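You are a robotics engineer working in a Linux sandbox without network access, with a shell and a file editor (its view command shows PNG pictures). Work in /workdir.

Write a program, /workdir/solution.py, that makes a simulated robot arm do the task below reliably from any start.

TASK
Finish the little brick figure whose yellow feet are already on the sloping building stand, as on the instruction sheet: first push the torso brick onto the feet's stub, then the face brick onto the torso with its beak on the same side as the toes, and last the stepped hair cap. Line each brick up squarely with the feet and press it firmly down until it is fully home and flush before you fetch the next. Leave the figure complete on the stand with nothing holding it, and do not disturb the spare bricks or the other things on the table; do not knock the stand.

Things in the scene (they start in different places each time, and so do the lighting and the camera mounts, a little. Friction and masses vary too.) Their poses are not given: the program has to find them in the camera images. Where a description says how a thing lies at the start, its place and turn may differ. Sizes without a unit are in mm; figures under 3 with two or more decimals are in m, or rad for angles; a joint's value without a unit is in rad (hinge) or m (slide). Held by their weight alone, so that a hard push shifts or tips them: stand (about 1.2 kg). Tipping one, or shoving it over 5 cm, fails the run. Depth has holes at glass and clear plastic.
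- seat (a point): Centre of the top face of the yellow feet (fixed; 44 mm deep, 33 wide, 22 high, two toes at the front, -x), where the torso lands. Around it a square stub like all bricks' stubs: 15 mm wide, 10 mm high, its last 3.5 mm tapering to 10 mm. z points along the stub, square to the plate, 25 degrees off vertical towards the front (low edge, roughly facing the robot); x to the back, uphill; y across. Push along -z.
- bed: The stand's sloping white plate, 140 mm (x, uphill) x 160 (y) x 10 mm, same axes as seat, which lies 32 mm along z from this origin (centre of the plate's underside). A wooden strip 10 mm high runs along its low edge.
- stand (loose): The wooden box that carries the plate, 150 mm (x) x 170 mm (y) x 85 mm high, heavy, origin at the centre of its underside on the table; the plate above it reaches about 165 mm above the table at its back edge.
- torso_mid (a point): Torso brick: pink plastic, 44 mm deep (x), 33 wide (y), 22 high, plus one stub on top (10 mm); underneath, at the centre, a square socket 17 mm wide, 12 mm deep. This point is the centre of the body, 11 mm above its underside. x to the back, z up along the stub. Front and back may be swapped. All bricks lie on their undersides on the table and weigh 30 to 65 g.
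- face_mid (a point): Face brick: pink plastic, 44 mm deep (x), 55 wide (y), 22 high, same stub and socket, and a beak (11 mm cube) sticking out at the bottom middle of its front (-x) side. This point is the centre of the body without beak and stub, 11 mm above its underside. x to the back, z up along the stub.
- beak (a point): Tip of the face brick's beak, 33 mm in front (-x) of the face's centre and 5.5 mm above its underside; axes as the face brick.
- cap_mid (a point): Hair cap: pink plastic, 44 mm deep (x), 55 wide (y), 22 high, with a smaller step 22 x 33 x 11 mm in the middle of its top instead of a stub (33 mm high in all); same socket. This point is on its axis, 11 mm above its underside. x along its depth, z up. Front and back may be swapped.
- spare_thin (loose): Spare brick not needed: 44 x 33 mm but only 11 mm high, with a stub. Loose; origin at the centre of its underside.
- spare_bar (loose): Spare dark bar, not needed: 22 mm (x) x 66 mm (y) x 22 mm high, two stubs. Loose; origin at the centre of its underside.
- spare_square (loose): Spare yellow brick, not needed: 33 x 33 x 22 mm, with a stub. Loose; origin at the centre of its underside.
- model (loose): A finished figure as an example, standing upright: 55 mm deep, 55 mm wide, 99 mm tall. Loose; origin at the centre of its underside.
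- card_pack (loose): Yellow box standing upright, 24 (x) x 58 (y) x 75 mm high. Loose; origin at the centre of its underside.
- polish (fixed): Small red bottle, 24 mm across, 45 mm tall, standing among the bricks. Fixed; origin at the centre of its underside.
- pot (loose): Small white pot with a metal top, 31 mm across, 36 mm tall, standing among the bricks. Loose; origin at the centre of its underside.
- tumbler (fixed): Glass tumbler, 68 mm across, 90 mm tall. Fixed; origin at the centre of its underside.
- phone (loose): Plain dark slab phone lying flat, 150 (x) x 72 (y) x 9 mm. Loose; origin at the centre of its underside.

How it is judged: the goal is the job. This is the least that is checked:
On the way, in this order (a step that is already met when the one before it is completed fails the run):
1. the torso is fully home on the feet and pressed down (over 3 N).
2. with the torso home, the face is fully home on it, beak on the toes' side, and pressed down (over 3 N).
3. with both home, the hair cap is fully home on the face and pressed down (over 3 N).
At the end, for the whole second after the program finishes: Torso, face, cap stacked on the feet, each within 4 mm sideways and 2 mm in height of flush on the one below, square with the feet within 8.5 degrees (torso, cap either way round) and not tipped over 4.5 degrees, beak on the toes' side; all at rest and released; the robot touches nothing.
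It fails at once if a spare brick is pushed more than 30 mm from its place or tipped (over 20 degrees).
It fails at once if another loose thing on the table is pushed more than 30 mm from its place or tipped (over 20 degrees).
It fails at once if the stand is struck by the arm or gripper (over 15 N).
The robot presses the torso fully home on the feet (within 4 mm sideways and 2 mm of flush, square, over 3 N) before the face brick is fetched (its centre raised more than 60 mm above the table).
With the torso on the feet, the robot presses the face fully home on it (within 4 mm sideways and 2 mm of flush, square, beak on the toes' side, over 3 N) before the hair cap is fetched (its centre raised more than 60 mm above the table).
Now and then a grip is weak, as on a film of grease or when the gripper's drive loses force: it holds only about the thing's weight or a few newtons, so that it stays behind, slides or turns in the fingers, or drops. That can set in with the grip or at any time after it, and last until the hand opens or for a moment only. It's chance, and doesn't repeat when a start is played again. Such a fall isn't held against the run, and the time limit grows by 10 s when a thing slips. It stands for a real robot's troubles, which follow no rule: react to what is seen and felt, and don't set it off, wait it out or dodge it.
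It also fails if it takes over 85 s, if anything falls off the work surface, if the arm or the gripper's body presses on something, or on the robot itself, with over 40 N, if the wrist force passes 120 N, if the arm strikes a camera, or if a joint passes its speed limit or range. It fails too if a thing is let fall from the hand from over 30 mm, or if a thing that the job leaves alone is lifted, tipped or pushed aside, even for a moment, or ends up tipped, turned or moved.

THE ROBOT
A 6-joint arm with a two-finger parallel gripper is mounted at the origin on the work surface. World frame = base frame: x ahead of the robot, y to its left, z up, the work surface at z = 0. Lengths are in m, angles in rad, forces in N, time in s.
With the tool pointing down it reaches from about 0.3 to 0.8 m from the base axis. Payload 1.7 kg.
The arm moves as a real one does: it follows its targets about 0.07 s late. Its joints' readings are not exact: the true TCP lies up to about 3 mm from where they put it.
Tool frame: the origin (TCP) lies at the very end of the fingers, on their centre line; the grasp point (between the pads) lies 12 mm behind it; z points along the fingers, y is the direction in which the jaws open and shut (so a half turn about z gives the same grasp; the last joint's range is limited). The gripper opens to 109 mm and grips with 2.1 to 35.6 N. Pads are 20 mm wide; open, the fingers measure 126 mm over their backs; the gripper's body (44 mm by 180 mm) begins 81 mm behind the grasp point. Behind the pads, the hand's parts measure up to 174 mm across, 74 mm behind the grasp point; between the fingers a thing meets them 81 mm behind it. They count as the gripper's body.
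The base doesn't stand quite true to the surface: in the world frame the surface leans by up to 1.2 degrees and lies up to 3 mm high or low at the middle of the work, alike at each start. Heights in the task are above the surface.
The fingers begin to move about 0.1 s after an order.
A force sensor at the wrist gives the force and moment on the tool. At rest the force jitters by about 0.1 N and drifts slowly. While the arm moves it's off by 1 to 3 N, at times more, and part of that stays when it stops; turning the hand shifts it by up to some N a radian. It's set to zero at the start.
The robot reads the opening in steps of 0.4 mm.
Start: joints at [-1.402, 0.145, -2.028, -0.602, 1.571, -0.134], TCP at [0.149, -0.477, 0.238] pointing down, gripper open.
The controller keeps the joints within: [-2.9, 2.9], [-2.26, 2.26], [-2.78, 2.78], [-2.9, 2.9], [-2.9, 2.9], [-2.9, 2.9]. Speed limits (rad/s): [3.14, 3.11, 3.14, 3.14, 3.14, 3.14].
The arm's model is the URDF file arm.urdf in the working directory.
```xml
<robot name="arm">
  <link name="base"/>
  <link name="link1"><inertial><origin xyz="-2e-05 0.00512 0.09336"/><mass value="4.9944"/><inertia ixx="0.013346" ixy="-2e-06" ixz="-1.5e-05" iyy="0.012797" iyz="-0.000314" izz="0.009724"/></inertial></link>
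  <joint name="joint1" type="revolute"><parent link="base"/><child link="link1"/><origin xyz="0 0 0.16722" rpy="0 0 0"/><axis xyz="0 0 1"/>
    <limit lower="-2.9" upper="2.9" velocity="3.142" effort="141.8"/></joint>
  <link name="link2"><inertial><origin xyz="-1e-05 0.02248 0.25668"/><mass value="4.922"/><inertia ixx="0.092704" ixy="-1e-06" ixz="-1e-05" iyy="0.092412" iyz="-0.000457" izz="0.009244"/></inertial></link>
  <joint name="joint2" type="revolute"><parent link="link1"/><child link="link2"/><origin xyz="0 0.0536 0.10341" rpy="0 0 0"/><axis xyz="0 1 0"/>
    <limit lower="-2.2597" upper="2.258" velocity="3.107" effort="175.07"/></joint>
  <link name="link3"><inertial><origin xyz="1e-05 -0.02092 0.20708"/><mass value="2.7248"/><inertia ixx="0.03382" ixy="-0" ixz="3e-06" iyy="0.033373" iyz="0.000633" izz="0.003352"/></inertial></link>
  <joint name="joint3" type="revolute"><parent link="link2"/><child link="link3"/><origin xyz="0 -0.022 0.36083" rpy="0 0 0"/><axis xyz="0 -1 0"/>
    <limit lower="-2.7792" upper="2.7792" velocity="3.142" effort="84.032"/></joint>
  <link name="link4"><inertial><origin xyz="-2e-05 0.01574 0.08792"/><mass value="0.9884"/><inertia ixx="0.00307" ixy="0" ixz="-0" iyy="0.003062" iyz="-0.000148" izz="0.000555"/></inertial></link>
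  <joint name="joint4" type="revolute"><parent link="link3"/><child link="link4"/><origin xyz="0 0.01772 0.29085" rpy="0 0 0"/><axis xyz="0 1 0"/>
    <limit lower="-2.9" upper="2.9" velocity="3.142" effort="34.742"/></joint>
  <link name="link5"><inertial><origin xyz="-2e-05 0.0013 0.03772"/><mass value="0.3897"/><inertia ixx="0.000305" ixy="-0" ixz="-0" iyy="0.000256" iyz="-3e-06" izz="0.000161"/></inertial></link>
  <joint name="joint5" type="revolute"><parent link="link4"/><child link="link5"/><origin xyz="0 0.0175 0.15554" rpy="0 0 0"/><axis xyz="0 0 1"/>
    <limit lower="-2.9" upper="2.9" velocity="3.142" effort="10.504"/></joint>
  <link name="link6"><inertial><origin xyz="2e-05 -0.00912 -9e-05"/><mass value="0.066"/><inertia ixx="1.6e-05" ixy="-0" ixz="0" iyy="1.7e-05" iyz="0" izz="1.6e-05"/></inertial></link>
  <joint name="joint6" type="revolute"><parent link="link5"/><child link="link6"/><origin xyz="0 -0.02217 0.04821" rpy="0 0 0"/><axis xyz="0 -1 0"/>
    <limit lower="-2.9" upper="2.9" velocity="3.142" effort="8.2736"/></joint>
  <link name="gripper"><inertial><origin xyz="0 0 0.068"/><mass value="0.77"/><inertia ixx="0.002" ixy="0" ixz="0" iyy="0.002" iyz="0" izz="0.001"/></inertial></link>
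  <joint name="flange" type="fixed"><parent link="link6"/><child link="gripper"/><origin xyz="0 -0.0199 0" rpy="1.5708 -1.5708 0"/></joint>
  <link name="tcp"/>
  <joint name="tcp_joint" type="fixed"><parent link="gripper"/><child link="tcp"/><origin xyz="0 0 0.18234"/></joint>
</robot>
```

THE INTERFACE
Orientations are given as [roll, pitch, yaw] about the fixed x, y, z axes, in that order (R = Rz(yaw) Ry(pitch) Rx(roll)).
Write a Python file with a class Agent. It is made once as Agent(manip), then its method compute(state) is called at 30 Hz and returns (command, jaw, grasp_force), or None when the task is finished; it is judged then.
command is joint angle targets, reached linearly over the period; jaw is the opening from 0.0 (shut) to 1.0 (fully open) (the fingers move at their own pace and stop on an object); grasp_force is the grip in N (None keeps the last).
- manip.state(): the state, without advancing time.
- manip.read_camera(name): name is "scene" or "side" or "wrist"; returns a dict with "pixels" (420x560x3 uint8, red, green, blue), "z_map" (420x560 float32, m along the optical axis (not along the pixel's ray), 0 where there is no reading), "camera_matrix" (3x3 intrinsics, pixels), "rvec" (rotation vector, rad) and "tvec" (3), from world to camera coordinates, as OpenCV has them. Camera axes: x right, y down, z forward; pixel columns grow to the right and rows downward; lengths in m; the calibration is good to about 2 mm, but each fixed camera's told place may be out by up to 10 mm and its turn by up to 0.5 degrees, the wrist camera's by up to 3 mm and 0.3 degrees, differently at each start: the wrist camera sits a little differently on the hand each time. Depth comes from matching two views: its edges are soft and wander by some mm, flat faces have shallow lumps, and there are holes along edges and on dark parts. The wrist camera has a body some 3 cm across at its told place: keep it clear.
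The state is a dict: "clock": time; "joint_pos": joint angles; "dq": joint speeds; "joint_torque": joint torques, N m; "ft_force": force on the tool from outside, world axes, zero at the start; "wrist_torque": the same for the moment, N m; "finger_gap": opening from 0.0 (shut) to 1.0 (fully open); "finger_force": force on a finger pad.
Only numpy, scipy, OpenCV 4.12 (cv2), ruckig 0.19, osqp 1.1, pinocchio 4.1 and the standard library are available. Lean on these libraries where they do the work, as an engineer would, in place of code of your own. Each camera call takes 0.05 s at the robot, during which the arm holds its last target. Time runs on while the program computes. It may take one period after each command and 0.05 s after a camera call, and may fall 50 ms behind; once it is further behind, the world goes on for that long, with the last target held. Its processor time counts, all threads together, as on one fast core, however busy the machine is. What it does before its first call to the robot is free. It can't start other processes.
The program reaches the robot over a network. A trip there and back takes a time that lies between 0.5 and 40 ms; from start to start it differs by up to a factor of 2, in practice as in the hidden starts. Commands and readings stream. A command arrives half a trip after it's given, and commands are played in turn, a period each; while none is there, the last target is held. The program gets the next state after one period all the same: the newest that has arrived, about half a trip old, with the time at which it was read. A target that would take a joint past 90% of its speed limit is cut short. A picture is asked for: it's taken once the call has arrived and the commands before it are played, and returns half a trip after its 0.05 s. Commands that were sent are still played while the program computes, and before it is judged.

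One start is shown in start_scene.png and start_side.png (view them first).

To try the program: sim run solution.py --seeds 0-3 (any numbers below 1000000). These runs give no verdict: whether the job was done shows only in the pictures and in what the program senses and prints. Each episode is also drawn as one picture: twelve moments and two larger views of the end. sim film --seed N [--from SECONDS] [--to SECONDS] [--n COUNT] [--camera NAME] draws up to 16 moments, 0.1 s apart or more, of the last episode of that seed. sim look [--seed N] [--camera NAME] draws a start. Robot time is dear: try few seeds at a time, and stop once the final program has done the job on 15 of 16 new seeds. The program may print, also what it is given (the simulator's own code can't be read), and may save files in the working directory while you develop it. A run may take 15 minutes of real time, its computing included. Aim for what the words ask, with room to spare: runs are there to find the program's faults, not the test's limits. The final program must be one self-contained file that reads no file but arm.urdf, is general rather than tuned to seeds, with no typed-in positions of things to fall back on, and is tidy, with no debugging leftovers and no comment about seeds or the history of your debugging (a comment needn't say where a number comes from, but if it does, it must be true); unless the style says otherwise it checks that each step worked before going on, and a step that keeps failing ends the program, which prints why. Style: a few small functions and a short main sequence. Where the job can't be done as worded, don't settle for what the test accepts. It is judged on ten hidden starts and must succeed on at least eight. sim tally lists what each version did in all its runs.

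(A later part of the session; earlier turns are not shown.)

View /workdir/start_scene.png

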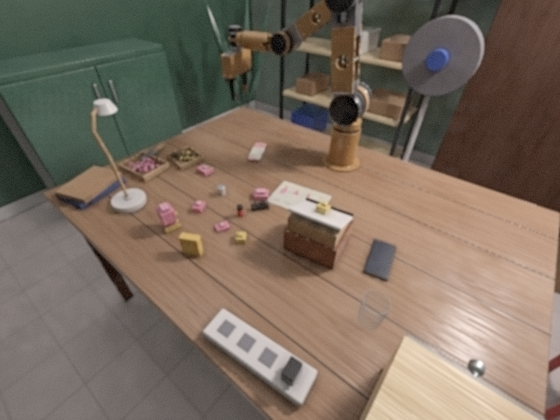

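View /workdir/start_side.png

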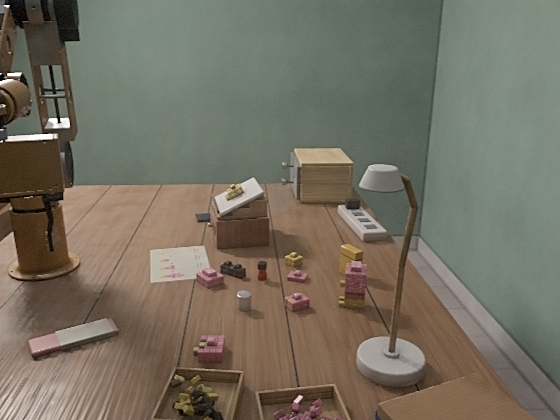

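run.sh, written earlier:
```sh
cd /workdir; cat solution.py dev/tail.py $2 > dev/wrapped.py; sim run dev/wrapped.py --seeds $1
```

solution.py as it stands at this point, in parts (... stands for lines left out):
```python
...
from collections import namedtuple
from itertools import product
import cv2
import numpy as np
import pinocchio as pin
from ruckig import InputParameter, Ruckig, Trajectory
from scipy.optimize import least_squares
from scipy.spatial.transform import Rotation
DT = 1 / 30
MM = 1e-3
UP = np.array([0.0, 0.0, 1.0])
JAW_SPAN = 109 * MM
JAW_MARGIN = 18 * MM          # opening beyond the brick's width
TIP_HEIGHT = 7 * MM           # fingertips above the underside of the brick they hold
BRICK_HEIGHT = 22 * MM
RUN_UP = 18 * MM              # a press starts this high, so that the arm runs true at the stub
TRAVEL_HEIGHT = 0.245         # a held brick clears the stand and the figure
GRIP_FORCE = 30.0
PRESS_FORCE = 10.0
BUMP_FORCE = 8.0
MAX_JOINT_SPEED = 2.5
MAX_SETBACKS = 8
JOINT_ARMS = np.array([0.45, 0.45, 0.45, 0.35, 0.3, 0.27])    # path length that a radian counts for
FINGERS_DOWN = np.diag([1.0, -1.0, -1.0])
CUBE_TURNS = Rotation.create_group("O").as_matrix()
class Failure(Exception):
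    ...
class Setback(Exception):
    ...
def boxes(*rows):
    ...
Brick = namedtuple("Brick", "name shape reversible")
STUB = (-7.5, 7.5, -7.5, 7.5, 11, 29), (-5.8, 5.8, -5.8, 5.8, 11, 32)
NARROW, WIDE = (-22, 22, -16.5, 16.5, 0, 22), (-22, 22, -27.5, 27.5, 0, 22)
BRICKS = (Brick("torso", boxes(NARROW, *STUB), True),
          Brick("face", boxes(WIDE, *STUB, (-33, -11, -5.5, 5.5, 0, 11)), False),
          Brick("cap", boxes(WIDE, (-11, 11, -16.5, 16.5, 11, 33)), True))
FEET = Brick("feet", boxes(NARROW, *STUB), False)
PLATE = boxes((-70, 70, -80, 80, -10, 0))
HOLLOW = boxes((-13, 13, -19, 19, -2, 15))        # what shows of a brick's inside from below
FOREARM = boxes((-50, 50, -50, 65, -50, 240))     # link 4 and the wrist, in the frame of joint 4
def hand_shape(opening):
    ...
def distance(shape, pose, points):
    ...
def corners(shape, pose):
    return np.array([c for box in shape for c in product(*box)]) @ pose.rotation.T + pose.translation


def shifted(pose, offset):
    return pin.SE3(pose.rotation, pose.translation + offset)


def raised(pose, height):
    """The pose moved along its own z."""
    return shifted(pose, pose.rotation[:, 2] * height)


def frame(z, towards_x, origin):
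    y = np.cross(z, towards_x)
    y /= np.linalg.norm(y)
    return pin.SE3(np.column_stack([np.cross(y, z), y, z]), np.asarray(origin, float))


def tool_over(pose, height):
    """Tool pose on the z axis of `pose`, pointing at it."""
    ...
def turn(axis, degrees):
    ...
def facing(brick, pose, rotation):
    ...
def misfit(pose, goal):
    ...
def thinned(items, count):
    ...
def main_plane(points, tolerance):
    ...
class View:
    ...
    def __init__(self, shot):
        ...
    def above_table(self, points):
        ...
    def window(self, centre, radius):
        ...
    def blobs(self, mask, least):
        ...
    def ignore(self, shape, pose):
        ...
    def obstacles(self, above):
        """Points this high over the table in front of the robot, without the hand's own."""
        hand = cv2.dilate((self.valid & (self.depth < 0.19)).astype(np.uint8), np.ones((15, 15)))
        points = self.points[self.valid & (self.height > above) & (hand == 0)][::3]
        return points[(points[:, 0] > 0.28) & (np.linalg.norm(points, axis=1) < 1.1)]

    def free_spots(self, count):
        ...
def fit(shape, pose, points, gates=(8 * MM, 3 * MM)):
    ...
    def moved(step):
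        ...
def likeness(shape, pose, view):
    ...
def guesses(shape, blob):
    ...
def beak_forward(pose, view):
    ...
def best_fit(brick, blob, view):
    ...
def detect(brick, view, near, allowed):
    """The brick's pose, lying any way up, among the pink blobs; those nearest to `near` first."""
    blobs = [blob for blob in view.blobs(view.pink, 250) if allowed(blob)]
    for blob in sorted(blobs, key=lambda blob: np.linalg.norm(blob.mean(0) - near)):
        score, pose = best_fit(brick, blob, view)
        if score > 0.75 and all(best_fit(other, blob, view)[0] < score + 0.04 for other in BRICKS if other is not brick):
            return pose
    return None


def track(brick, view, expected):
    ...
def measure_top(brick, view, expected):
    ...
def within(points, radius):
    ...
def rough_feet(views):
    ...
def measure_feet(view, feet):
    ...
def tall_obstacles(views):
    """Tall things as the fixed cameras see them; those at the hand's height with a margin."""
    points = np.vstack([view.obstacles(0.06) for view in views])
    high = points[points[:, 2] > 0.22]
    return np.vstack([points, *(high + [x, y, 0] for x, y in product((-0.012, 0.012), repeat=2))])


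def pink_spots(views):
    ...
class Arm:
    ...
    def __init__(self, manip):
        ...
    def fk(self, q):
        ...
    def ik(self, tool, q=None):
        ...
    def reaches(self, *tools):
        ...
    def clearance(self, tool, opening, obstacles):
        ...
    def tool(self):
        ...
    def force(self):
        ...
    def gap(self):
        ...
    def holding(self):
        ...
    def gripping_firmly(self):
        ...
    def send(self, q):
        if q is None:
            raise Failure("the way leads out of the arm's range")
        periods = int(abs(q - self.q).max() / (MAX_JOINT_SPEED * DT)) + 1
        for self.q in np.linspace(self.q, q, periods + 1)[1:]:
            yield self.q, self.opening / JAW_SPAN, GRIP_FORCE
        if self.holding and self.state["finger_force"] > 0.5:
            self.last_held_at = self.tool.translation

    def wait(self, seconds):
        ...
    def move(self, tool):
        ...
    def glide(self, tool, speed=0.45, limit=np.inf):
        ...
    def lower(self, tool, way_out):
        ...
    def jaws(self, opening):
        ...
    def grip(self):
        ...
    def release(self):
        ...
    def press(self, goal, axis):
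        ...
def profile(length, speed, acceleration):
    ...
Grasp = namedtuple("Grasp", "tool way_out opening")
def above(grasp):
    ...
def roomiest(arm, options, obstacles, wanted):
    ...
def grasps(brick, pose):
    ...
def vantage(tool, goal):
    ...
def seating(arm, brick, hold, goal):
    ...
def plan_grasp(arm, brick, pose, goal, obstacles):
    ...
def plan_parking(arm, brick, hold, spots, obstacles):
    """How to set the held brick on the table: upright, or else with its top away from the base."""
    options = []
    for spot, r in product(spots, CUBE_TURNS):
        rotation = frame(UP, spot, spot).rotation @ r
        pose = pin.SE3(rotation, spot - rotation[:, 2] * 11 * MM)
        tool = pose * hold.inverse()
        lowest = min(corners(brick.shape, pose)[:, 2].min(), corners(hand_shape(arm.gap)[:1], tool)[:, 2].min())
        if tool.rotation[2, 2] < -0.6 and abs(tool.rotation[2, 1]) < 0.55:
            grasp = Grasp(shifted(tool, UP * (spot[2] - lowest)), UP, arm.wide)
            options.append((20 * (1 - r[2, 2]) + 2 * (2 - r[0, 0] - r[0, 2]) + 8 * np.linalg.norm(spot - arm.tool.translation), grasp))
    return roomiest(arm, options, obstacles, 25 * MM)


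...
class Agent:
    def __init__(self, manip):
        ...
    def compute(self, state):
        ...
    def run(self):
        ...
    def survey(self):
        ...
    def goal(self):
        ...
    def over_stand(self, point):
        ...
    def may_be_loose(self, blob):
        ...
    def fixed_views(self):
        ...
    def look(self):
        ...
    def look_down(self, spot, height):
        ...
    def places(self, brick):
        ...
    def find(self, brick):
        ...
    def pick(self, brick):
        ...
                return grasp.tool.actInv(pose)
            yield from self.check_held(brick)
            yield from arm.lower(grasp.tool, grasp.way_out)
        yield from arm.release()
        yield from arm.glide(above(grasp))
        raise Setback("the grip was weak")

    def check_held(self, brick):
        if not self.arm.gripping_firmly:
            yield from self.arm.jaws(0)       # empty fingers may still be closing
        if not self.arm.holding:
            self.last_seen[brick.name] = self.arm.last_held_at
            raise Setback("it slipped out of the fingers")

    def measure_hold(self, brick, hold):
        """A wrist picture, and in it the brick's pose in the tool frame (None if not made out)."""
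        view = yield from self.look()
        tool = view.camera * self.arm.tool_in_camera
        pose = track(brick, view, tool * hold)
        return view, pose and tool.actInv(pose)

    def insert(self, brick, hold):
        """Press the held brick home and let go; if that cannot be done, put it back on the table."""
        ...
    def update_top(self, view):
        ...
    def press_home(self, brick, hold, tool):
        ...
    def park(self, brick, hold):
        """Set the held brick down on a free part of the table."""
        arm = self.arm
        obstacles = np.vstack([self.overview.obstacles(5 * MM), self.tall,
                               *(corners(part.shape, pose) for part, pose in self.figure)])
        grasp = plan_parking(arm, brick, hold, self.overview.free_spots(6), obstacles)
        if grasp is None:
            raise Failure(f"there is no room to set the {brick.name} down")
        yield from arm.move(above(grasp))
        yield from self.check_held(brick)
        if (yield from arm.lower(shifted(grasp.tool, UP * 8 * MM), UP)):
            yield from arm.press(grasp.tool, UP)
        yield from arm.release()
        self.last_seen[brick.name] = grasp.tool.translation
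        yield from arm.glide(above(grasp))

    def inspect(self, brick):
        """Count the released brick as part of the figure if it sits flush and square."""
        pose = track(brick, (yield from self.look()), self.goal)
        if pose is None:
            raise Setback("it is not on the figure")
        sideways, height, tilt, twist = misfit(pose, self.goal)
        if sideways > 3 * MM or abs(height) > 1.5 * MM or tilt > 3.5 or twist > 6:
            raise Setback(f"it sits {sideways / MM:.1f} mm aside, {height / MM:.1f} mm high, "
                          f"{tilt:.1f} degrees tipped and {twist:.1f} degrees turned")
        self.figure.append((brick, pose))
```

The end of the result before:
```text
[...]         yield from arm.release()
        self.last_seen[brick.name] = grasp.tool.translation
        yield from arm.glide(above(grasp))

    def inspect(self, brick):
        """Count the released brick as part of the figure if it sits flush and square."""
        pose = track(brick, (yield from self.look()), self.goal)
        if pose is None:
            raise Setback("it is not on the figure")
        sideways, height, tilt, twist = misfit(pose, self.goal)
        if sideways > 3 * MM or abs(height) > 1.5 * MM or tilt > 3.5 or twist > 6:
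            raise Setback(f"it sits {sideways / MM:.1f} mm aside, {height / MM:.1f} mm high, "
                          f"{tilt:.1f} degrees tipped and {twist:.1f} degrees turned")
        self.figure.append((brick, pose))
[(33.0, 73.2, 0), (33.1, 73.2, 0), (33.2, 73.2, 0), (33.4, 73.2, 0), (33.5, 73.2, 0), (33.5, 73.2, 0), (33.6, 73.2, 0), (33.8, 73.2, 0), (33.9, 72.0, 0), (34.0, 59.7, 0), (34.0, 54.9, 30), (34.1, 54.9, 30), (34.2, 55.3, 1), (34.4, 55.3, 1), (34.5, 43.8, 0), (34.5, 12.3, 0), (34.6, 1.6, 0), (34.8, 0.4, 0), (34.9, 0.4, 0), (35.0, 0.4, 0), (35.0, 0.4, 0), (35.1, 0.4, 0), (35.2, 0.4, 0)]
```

```bash
cd /workdir; python3 - <<'E'
exec(open('dev/ed.py').read())
between("def raised(","def frame(","")
rep('''def frame(z, towards_x, origin):
''','''def frame(z, towards_x, origin):
    """The pose with this z axis whose x axis points as nearly as it can along `towards_x`."""
''')
rep('''"""Points this high over the table in front of the robot, without the hand's own."""''','''"""Points at least this high over the table, without the hand's own."""''')
rep("return points[(points[:, 0] > 0.28) & (np.linalg.norm(points, axis=1) < 1.1)]","return points[np.linalg.norm(points, axis=1) < 1.1]")
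rep('''    high = points[points[:, 2] > 0.22]
''','''    points = points[points[:, 0] > 0.28]      # ahead of the arm as it stands at the start
    high = points[points[:, 2] > 0.22]
''')
rep('''        if score > 0.75 and all(best_fit(other, blob, view)[0] < score + 0.04 for other in BRICKS if other is not brick):
''','''        rivals = (best_fit(other, blob, view)[0] for other in BRICKS if other is not brick)
        if score > 0.75 and all(rival < score + 0.04 for rival in rivals):
''')
rep('''            options.append((20 * (1 - r[2, 2]) + 2 * (2 - r[0, 0] - r[0, 2]) + 8 * np.linalg.norm(spot - arm.tool.translation), grasp))
''','''            awkward = 20 * (1 - r[2, 2]) + 2 * (2 - r[0, 0] - r[0, 2])
            options.append((awkward + 8 * np.linalg.norm(spot - arm.tool.translation), grasp))
''')
between("    def find(","    def pick(",'''    def sight(self, brick, spot):
        """Look for the brick round a place: its pose and the obstacles near it, or None."""
        view = yield from self.look_down(spot, TRAVEL_HEIGHT)
        pose = view and detect(brick, view, spot, self.may_be_loose)
        if pose is None:
            return None
        self.last_seen[brick.name] = pose.translation
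        return pose, np.vstack([view.obstacles(5 * MM), self.tall])

    def find(self, brick):
        """Search for the loose brick, and look again from overhead if it lay off to one side."""
        for spot in self.places(brick):
            found = yield from self.sight(brick, spot)
            if found:
                place = self.last_seen[brick.name]
                off_centre = np.linalg.norm((place - spot)[:2]) > 0.08
                return (off_centre and (yield from self.sight(brick, place))) or found
        raise Failure(f"the {brick.name} is nowhere to be seen")

''')
rep('''        if (yield from arm.lower(shifted(grasp.tool, UP * 8 * MM), UP)):
            yield from arm.press(grasp.tool, UP)
''','''        yield from arm.lower(shifted(grasp.tool, UP * 8 * MM), UP)
        yield from arm.press(grasp.tool, UP)
''')
rep('''        pose = track(brick, (yield from self.look()), self.goal)
        if pose is None:
            raise Setback("it is not on the figure")
''','''        view = yield from self.look()
        pose = track(brick, view, self.goal)
        if pose is None:
            raise Setback("it is not on the figure")
        if not brick.reversible:
            pose = beak_forward(pose, view)
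''')
rep('''    def check_held(self, brick):
''','''    def check_held(self, brick):
        """Give up this attempt if the brick has left the fingers."""
''')
rep("self.last_seen[brick.name] = grasp.tool.translation","self.last_seen[brick.name] = grasp.tool.translation.copy()")
rep("self.last_held_at = self.tool.translation","self.last_held_at = self.tool.translation.copy()")
save()
E
sed -n '/^def tall_obstacles/,/^def above(/p' solution.py; bash dev/run.sh 14 dev/inj_b.py;  bash dev/run.sh 15-16
```

```text
def tall_obstacles(views):
    """Tall things as the fixed cameras see them; those at the hand's height with a margin."""
    points = np.vstack([view.obstacles(0.06) for view in views])
    points = points[points[:, 0] > 0.28]      # ahead of the arm as it stands at the start
    high = points[points[:, 2] > 0.22]
    return np.vstack([points, *(high + [x, y, 0] for x, y in product((-0.012, 0.012), repeat=2))])


def pink_spots(views):
    """Places of pink things as high as a brick and within reach, as the fixed cameras see them."""
    spots = []
    for view in views:
        for blob in view.blobs(view.pink & within(view.points, 0.8), 25):
            spot, height = blob.mean(0), np.percentile(view.above_table(blob), 80)
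            if 0.017 < height < 0.065 and all(np.linalg.norm(spot - s) > 0.04 for s in spots):
                spots.append(spot)
    return spots


# ---------------------------------------------------------------- the arm

class Arm:
    """Motion, gripper and cameras. The moving methods are generators of commands."""

    def __init__(self, manip):
        self.model = pin.buildModelFromUrdf("arm.urdf")
        self.data = self.model.createData()
        self.tcp = self.model.getFrameId("tcp")
        self.state = manip.state()
        self.q = np.array(self.state["joint_pos"])
        self.home = self.q.copy()
        self.opening = JAW_SPAN       # as ordered
        self.wide = JAW_SPAN          # opening before the last grip
        self.last_held_at = None
        self.tool_in_camera = View(manip.read_camera("wrist")).camera.actInv(self.tool)

    def fk(self, q):
        pin.framesForwardKinematics(self.model, self.data, q)
        return self.data.oMf[self.tcp].copy()

    def ik(self, tool, q=None):
        """Joints for a tool pose near `q`, or None. Without `q`: elbow up, and well within range."""
        margin = 0.1 if q is None else 0.01
        if q is None:
            q = self.home.copy()
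            q[0] = np.arctan2(tool.translation[1], tool.translation[0])
            q[5] = (q[0] - np.arctan2(-tool.rotation[0, 1], tool.rotation[1, 1])) % (2 * np.pi) - np.pi
        for _ in range(40):
            error = pin.log6(self.fk(q).actInv(tool)).vector
            if np.linalg.norm(error) < 1e-5:
                inside = (abs(q) < self.model.upperPositionLimit - margin).all() and q[2] < -3 * margin
                return q if inside and self.data.oMi[4].translation[2] > margin else None
            jacobian = pin.computeFrameJacobian(self.model, self.data, q, self.tcp)
            step = np.linalg.solve(jacobian.T @ jacobian + 1e-6 * np.eye(6), jacobian.T @ error)
            q = q + step / max(1, abs(step).max() / 0.4)
        return None

    def reaches(self, *tools):
        return all(self.ik(tool) is not None for tool in tools)

    def clearance(self, tool, opening, obstacles):
        """Room round the hand and forearm at this tool pose; a few stray points are ignored."""
        if self.ik(tool) is None:
            return -np.inf
        forearm = distance(FOREARM, self.data.oMi[4], obstacles)
        close = obstacles[np.linalg.norm(obstacles - tool.translation, axis=1) < 0.28]
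        return np.partition(np.append(forearm, distance(hand_shape(opening), tool, close)), 3)[3]

    @property
    def tool(self):
        return self.fk(np.asarray(self.state["joint_pos"]))

    @property
    def force(self):
        return np.array(self.state["ft_force"])

    @property
    def gap(self):
        return self.state["finger_gap"] * JAW_SPAN

    @property
    def holding(self):
        return self.opening == 0 and self.gap > 5 * MM

    @property
    def gripping_firmly(self):
        return self.holding and self.state["finger_force"] > 0.75 * GRIP_FORCE

    def send(self, q):
        if q is None:
            raise Failure("the way leads out of the arm's range")
        periods = int(abs(q - self.q).max() / (MAX_JOINT_SPEED * DT)) + 1
        for self.q in np.linspace(self.q, q, periods + 1)[1:]:
            yield self.q, self.opening / JAW_SPAN, GRIP_FORCE
        if self.holding and self.state["finger_force"] > 0.5:
            self.last_held_at = self.tool.translation.copy()

    def wait(self, seconds):
        for _ in range(round(seconds / DT)):
            yield from self.send(self.q)

    def move(self, tool):
        """Rise to travel height, cross over in a straight line and come down to the pose."""
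        start, end = (shifted(pose, UP * max(0, TRAVEL_HEIGHT - pose.translation[2]))
                      for pose in (self.fk(self.q), tool))
        yield from self.glide(start)
        first, last = self.q, self.ik(end)
        if last is None:
            raise Failure("a place is out of the arm's range")
        offset = end.translation - start.translation
        for share in profile(max(np.linalg.norm(offset), (abs(last - first) * JOINT_ARMS).max()), 0.6, 1.6):
            turned = self.fk(first + share * (last - first)).rotation    # turns the way the wrist's range allows
            yield from self.send(self.ik(pin.SE3(turned, start.translation + share * offset), self.q))
        yield from self.glide(tool)

    def glide(self, tool, speed=0.45, limit=np.inf):
        """Straight move. Stops and returns False if the force changes by more than `limit`."""
        start, calm = self.fk(self.q), self.force
        offset = tool.translation - start.translation
        spin = pin.log3(start.rotation.T @ tool.rotation)
        for share in profile(max(np.linalg.norm(offset), 0.25 * np.linalg.norm(spin)), speed, 1.6):
            pose = pin.SE3(start.rotation @ pin.exp3(share * spin), start.translation + share * offset)
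            yield from self.send(self.ik(pose, self.q))
            if np.linalg.norm(self.force - calm) > limit:
                return False
        return True

    def lower(self, tool, way_out):
        """Go down to a pose, the last stretch slowly. False if something is in the way."""
        yield from self.glide(shifted(tool, way_out * 0.03))
        return (yield from self.glide(tool, 0.06, BUMP_FORCE))

    def jaws(self, opening):
        """Open or shut the fingers and wait until they stand still."""
        self.opening = opening
        yield from self.wait(0.2)
        for _ in range(20):
            before = self.gap
            yield from self.wait(0.1)
            if abs(self.gap - before) < 0.5 * MM:
                break

    def grip(self):
        self.wide = self.opening
        yield from self.jaws(0)

    def release(self):
        yield from self.jaws(self.wide)

    def press(self, goal, axis):
        """Push the tool down `axis` to `goal`, giving way sideways. True once it bears firmly."""
        yield from self.wait(0.2)
        calm, firm = self.force, 0
        offset = self.fk(self.q).translation - goal.translation
        for step in range(round(6 / DT)):
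            height = (self.tool.translation - goal.translation) @ axis
            if step == 15 and height > 11 * MM:
                calm = self.force         # the sensor's offset is different in motion
            force = self.force - calm
            push = force @ axis
            firm = firm + 1 if push > 0.8 * PRESS_FORCE else 0
            if firm >= 8 or height < -3 * MM:
                break
            side = force - push * axis
            speed = 14 * MM if offset @ axis > 2 * MM and push < 4 else 0.65 * MM * (PRESS_FORCE - push)
            offset += DT * (0.7 * MM * (side - side.clip(-1, 1)) - speed * axis)
            yield from self.send(self.ik(shifted(goal, offset), self.q))
        return firm >= 8


def profile(length, speed, acceleration):
    """Shares of a jerk-limited rest-to-rest move that are done after each period."""
    if length < 0.1 * MM:
        return []
    request, path = InputParameter(1), Trajectory(1)
    request.current_position, request.target_position = [0.0], [length]
    request.max_velocity, request.max_acceleration, request.max_jerk = [speed], [acceleration], [8 * acceleration]
    Ruckig(1).calculate(request, path)
    return [path.at_time(min(t, path.duration))[0][0] / length for t in np.arange(DT, path.duration + DT, DT)]


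# ---------------------------------------------------------------- grasp planning

Grasp = namedtuple("Grasp", "tool way_out opening")


def above(grasp):
seed 14: ran (92.9 s, 2.19 s of it while the program computed)
  peaks (forces smoothed over 0.04 s; joint_speed as a share of its limit): {'wrist_N': 11.26, 'joint_speed': 0.71}
  printed:
      6.0 grasp torso at [ 567.6 -135.9    4.9] [ -0.2  -1.  177.1] hold [  0.   0. 180.] room 14
      INJECT drop 11.1167
      11.5 track torso None
    12.0 s, torso: it slipped out of the fingers.
      15.1 grasp torso at [487.4  37.   32.4] [-137.7    0.3  148. ] hold [-106.5   90.   163.5] room 18
      19.7 park ('[ 413.4 -242.7   23.8] [-90.    0.  -29.1]', '[ 415.9 -238.3   11.8] [-180.     0.  -119.1]', 42)
      22.8 press True 1.4s end [ 0.2  1.  -0.2] F [ 0.  -3.1  9.8] max [1.1 3.2 9.8] xy@10 [-0.4 -2.2] grip 30
    25.7 s, torso: it could not be seated with this grip, so it is back on the table.
      27.2 grasp torso at [ 412.2 -241.9   24.3] [ 90.3   0.  150. ] hold [  0. -45. -90.] room 26
      31.3 park ('[ 418.8 -233.1   11.8] [  0.   -0.  -29.1]', '[ 417.6 -235.2   14.3] [-180.   -45.  -119.1]', 27)
      34.8 press True 1.5s end [-0.   0.3 -1.1] F [-1.5 -5.9  9.6] max [ 2.   6.  10.4] xy@10 [ 0.1 -0.7] grip 33
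    37.7 s, torso: it could not be seated with this grip, so it is back on the table.
      39.4 grasp torso at [ 418.8 -231.7    7.8] [  0.2  -0.3 152. ] hold [  0.  -0. 180.] room 46
    46.3 s, torso: the grip was weak.
      47.1 grasp torso at [ 418.6 -230.     7.8] [  0.3  -0.4 152.2] hold [  0.  -0. 180.] room 44
      52.7 track torso ('[-0.2  0.5  1.7] [-0.3  0.2  0.7]', 0.97)
           top feet [-0.2 -0.2  0.2] [ 0.2 -0.1 -0.6]
      53.3 press False 2.2s end [ 0.2 -0.1 -2.9] F [0.5 0.3 3.6] max [1.1 0.7 3.6] xy@10 [-0.4  0. ] grip 25
      55.9 track torso ('[-0.1  0.2  3.6] [ 0.1 -0.3 -0.2]', 0.99)
    56.5 s, torso: not pressed home, gripping anew.
      57.4 press True 0.7s end [ 0.1 -0.  -0.1] F [-2.3  0.2 11.3] max [ 3.1  0.2 12. ] xy@10 [0. 0.] grip 30
      58.2 track torso ('[ 1.6  0.  -1.1] [-0.  -0.3 -0.3]', 0.97)
      59.6 track torso ('[-0.9  0.8 -0.1] [0.1 0.1 0. ]', 0.97)
      61.8 grasp face at [ 361.2 -337.1    9. ] [ -0.4   0.1 -59.3] hold [-0.  0.  0.] room 57
      67.6 track face ('[ 0.7 -0.9  2. ] [-0.  -0.2 -0. ]', 0.99)
           top torso [ 0.4 -0.3  0.1] [ 0.  -0.1 -1.4]
      68.3 press True 2.4s end [ 1.   0.  -0.1] F [-3.7 -0.6  9.8] max [ 3.7  0.9 10. ] xy@10 [-0.4  0. ] grip 30
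      70.8 track face ('[-0.1  0.3 -0. ] [-0.   0.3 -0.3]', 0.97)
      72.2 track face ('[-1.2  1.  -0.2] [0.1 0.2 0.2]', 0.97)
      73.9 grasp cap at [ 448.3 -120.1    6.7] [   0.    -0.5 -178.9] hold [  0.   0. 180.] room 74
    80.9 s, cap: the grip was weak.
      81.8 grasp cap at [ 447.6 -117.3    6.7] [   0.    -0.7 -178.3] hold [  0.   0. 180.] room 76
      87.2 track cap ('[-0.2  0.2  1.7] [ 0.2  0.6 -0.2]', 0.97)
           top face [-0.  -0.4  0.2] [-0.2 -0.1 -0.8]
      87.9 press True 2.1s end [ 1.2  0.  -0.2] F [-2.3 -0.1  8.6] max [2.3 1.2 8.6] xy@10 [-0.3  0.1] grip 30
      90.0 track cap ('[0.  0.2 0. ] [ 0.  -0.1  0.3]', 0.98)
      91.5 track cap ('[-0.9  0.4 -0.1] [-0.3 -0.1  0.5]', 0.98)
    The figure is complete.
      built torso [-0.8  0.2 22.2] [ 0.1  0.  -1.4]
      built face [-2.   0.8 44.2] [-0.1  0.1 -0.5]
      built cap [-2.9  1.2 66.1] [-0.3 -0.1  0.5]
      log 626_167
seed 14 drawn, picture: /workdir/pics/film_23_14.png
1 run
seed 15: ran (41.93 s, 1.6 s of it while the program computed)
  peaks (forces smoothed over 0.04 s; joint_speed as a share of its limit): {'wrist_N': 8.56, 'joint_speed': 0.72}
  printed:
      6.1 grasp torso at [495.2  60.7   6.8] [ -0.   -1.4 159.4] hold [   0.    0. -180.] room 29
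      11.7 track torso ('[-3.5 -2.8  1.9] [ 0.   0.5 -0.6]', 0.95)
           top feet [-0.1 -0.6 -0.1] [ 0.1  0.1 -0.3]
      12.4 press True 2.5s end [ 1.5  0.6 -0.1] F [-2.2 -0.1  9.2] max [2.8 1.2 9.2] xy@10 [-0.4 -0.1] grip 30
      14.9 track torso ('[-0.   0.1 -0. ] [ 0.1  0.  -0.1]', 0.95)
      16.3 track torso ('[-0.3  1.2 -0.2] [ 0.1  0.2 -0.5]', 0.98)
      18.3 grasp face at [ 457.1 -186.6    8.5] [ 0.6  0.8 27.5] hold [0. 0. 0.] room 25
      24.2 track face ('[-2.5  2.5  1.8] [-0.5  0.  -0.2]', 0.96)
           top torso [ 0.1 -0.1 -0.2] [ 0.  -0.3 -0.9]
      25.0 press True 2.1s end [1.1 0.5 0.2] F [-1.6 -0.3  9.1] max [2.  1.  9.3] xy@10 [-0.7  0.5] grip 30
      27.1 track face ('[-0.   0.2 -0. ] [0.1 0.2 0.1]', 0.97)
      28.5 track face ('[-0.9  1.4  0.2] [-0.1  0.2  0.1]', 0.96)
      30.2 grasp cap at [ 581.4 -103.7    6.1] [  -0.4   -0.4 -142.5] hold [ -0.  -0. 180.] room 25
      36.1 track cap ('[ 3.  -3.5  2. ] [ 0.3 -0.1 -0.2]', 0.96)
           top face [-0.2 -0.3 -0.2] [ 0.1 -0.1 -0.3]
      36.9 press True 2.2s end [1.2 0.5 0.2] F [-1.4 -0.1  8.8] max [1.6 0.9 8.9] xy@10 [-0.3 -0.1] grip 30
      39.1 track cap ('[-0.   0.6  0.1] [ 0.2 -0.1 -0. ]', 0.96)
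      40.5 track cap ('[-1.1  0.5  0.3] [-0.2 -0.1  0.2]', 0.96)
    The figure is complete.
      built torso [-0.3  0.5 21.5] [ 0.1 -0.  -1.4]
      built face [-1.4  1.6 43.4] [ 0.1  0.2 -0.2]
      built cap [-2.4  2.  65.7] [-0.2 -0.1  0.2]
      log 658_163
seed 16: ran (48.79 s, 1.48 s of it while the program computed)
  peaks (forces smoothed over 0.04 s; joint_speed as a share of its limit): {'wrist_N': 9.19, 'joint_speed': 0.71}
  printed:
      6.9 grasp torso at [ 371.6 -239.6    8.8] [  -1.    -0.4 -149.9] hold [ -0.   0. 180.] room 64
      13.2 track torso ('[ 3.  -0.3  2.3] [ 1.3 -0.3  0.5]', 0.98)
           top feet [ 7.  -1.  -0.1] [ 0.1 -0.2 -0.6]
      13.8 press True 2.1s end [-0.9 -0.6  0.2] F [1.4 1.4 8.9] max [2.  1.4 9.6] xy@10 [ 0.6 -0.6] grip 30
      16.0 track torso ('[ 0.2 -0.1  0. ] [-0.3 -0.2 -0.3]', 0.99)
      17.4 track torso ('[-0.5  0.9  0.1] [-0.2 -0.2 -0.5]', 0.98)
      19.8 grasp face at [ 578.3 -117.5    4.8] [ 0.3  0.8 23.2] hold [0. 0. 0.] room 10
    24.0 s, face: it slipped out of the fingers.
      25.1 grasp face at [ 577.5 -114.     4.8] [ 0.6  1.  22.9] hold [0. 0. 0.] room 8
      31.0 track face ('[-0.7  0.3  2.5] [-0.5 -0.2 -0.3]', 0.95)
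           top torso [-7.3  1.1  0. ] [0.4 0.3 0.9]
      31.7 press True 2.1s end [0.9 0.6 0.2] F [-3.2 -1.2  9. ] max [3.2 1.2 9. ] xy@10 [-0.5  0.9] grip 30
      33.8 track face ('[-0.1 -0.1  0. ] [-0.1  0.2 -0.2]', 0.92)
      35.2 track face ('[-1.1  1.2 -0. ] [-0.  -0.2 -0.3]', 0.97)
      37.2 grasp cap at [ 481.6 -131.3    6.3] [   0.1   -0.8 -141.3] hold [ -0.  -0. 180.] room 11
      42.8 track cap ('[ 1.9 -0.8  2.6] [0.  0.4 0. ]', 0.94)
           top face [ 7.1 -0.8 -0.1] [0.2 0.1 0.7]
      43.5 press True 2.5s end [-1.1 -0.6  0.2] F [1.4 1.3 9.7] max [ 1.9  2.2 10. ] xy@10 [ 1.4 -0.7] grip 30
      46.0 track cap ('[-0.1 -0.2 -0. ] [0.  0.2 0.1]', 0.97)
      47.4 track cap ('[-0.5  0.8 -0. ] [0.3 0.  0.1]', 0.99)
    The figure is complete.
      built torso [-0.8  1.  22. ] [0.2 0.1 0.4]
      built face [ 5.2  1.3 43.9] [ 0.2 -0.1  0.4]
      built cap [ 4.7  2.  65.9] [0.3 0.  0.1]
      log 562_319
seed 15 drawn, picture: /workdir/pics/film_25_15.png
seed 16 drawn, picture: /workdir/pics/film_25_16.png
2 run
```

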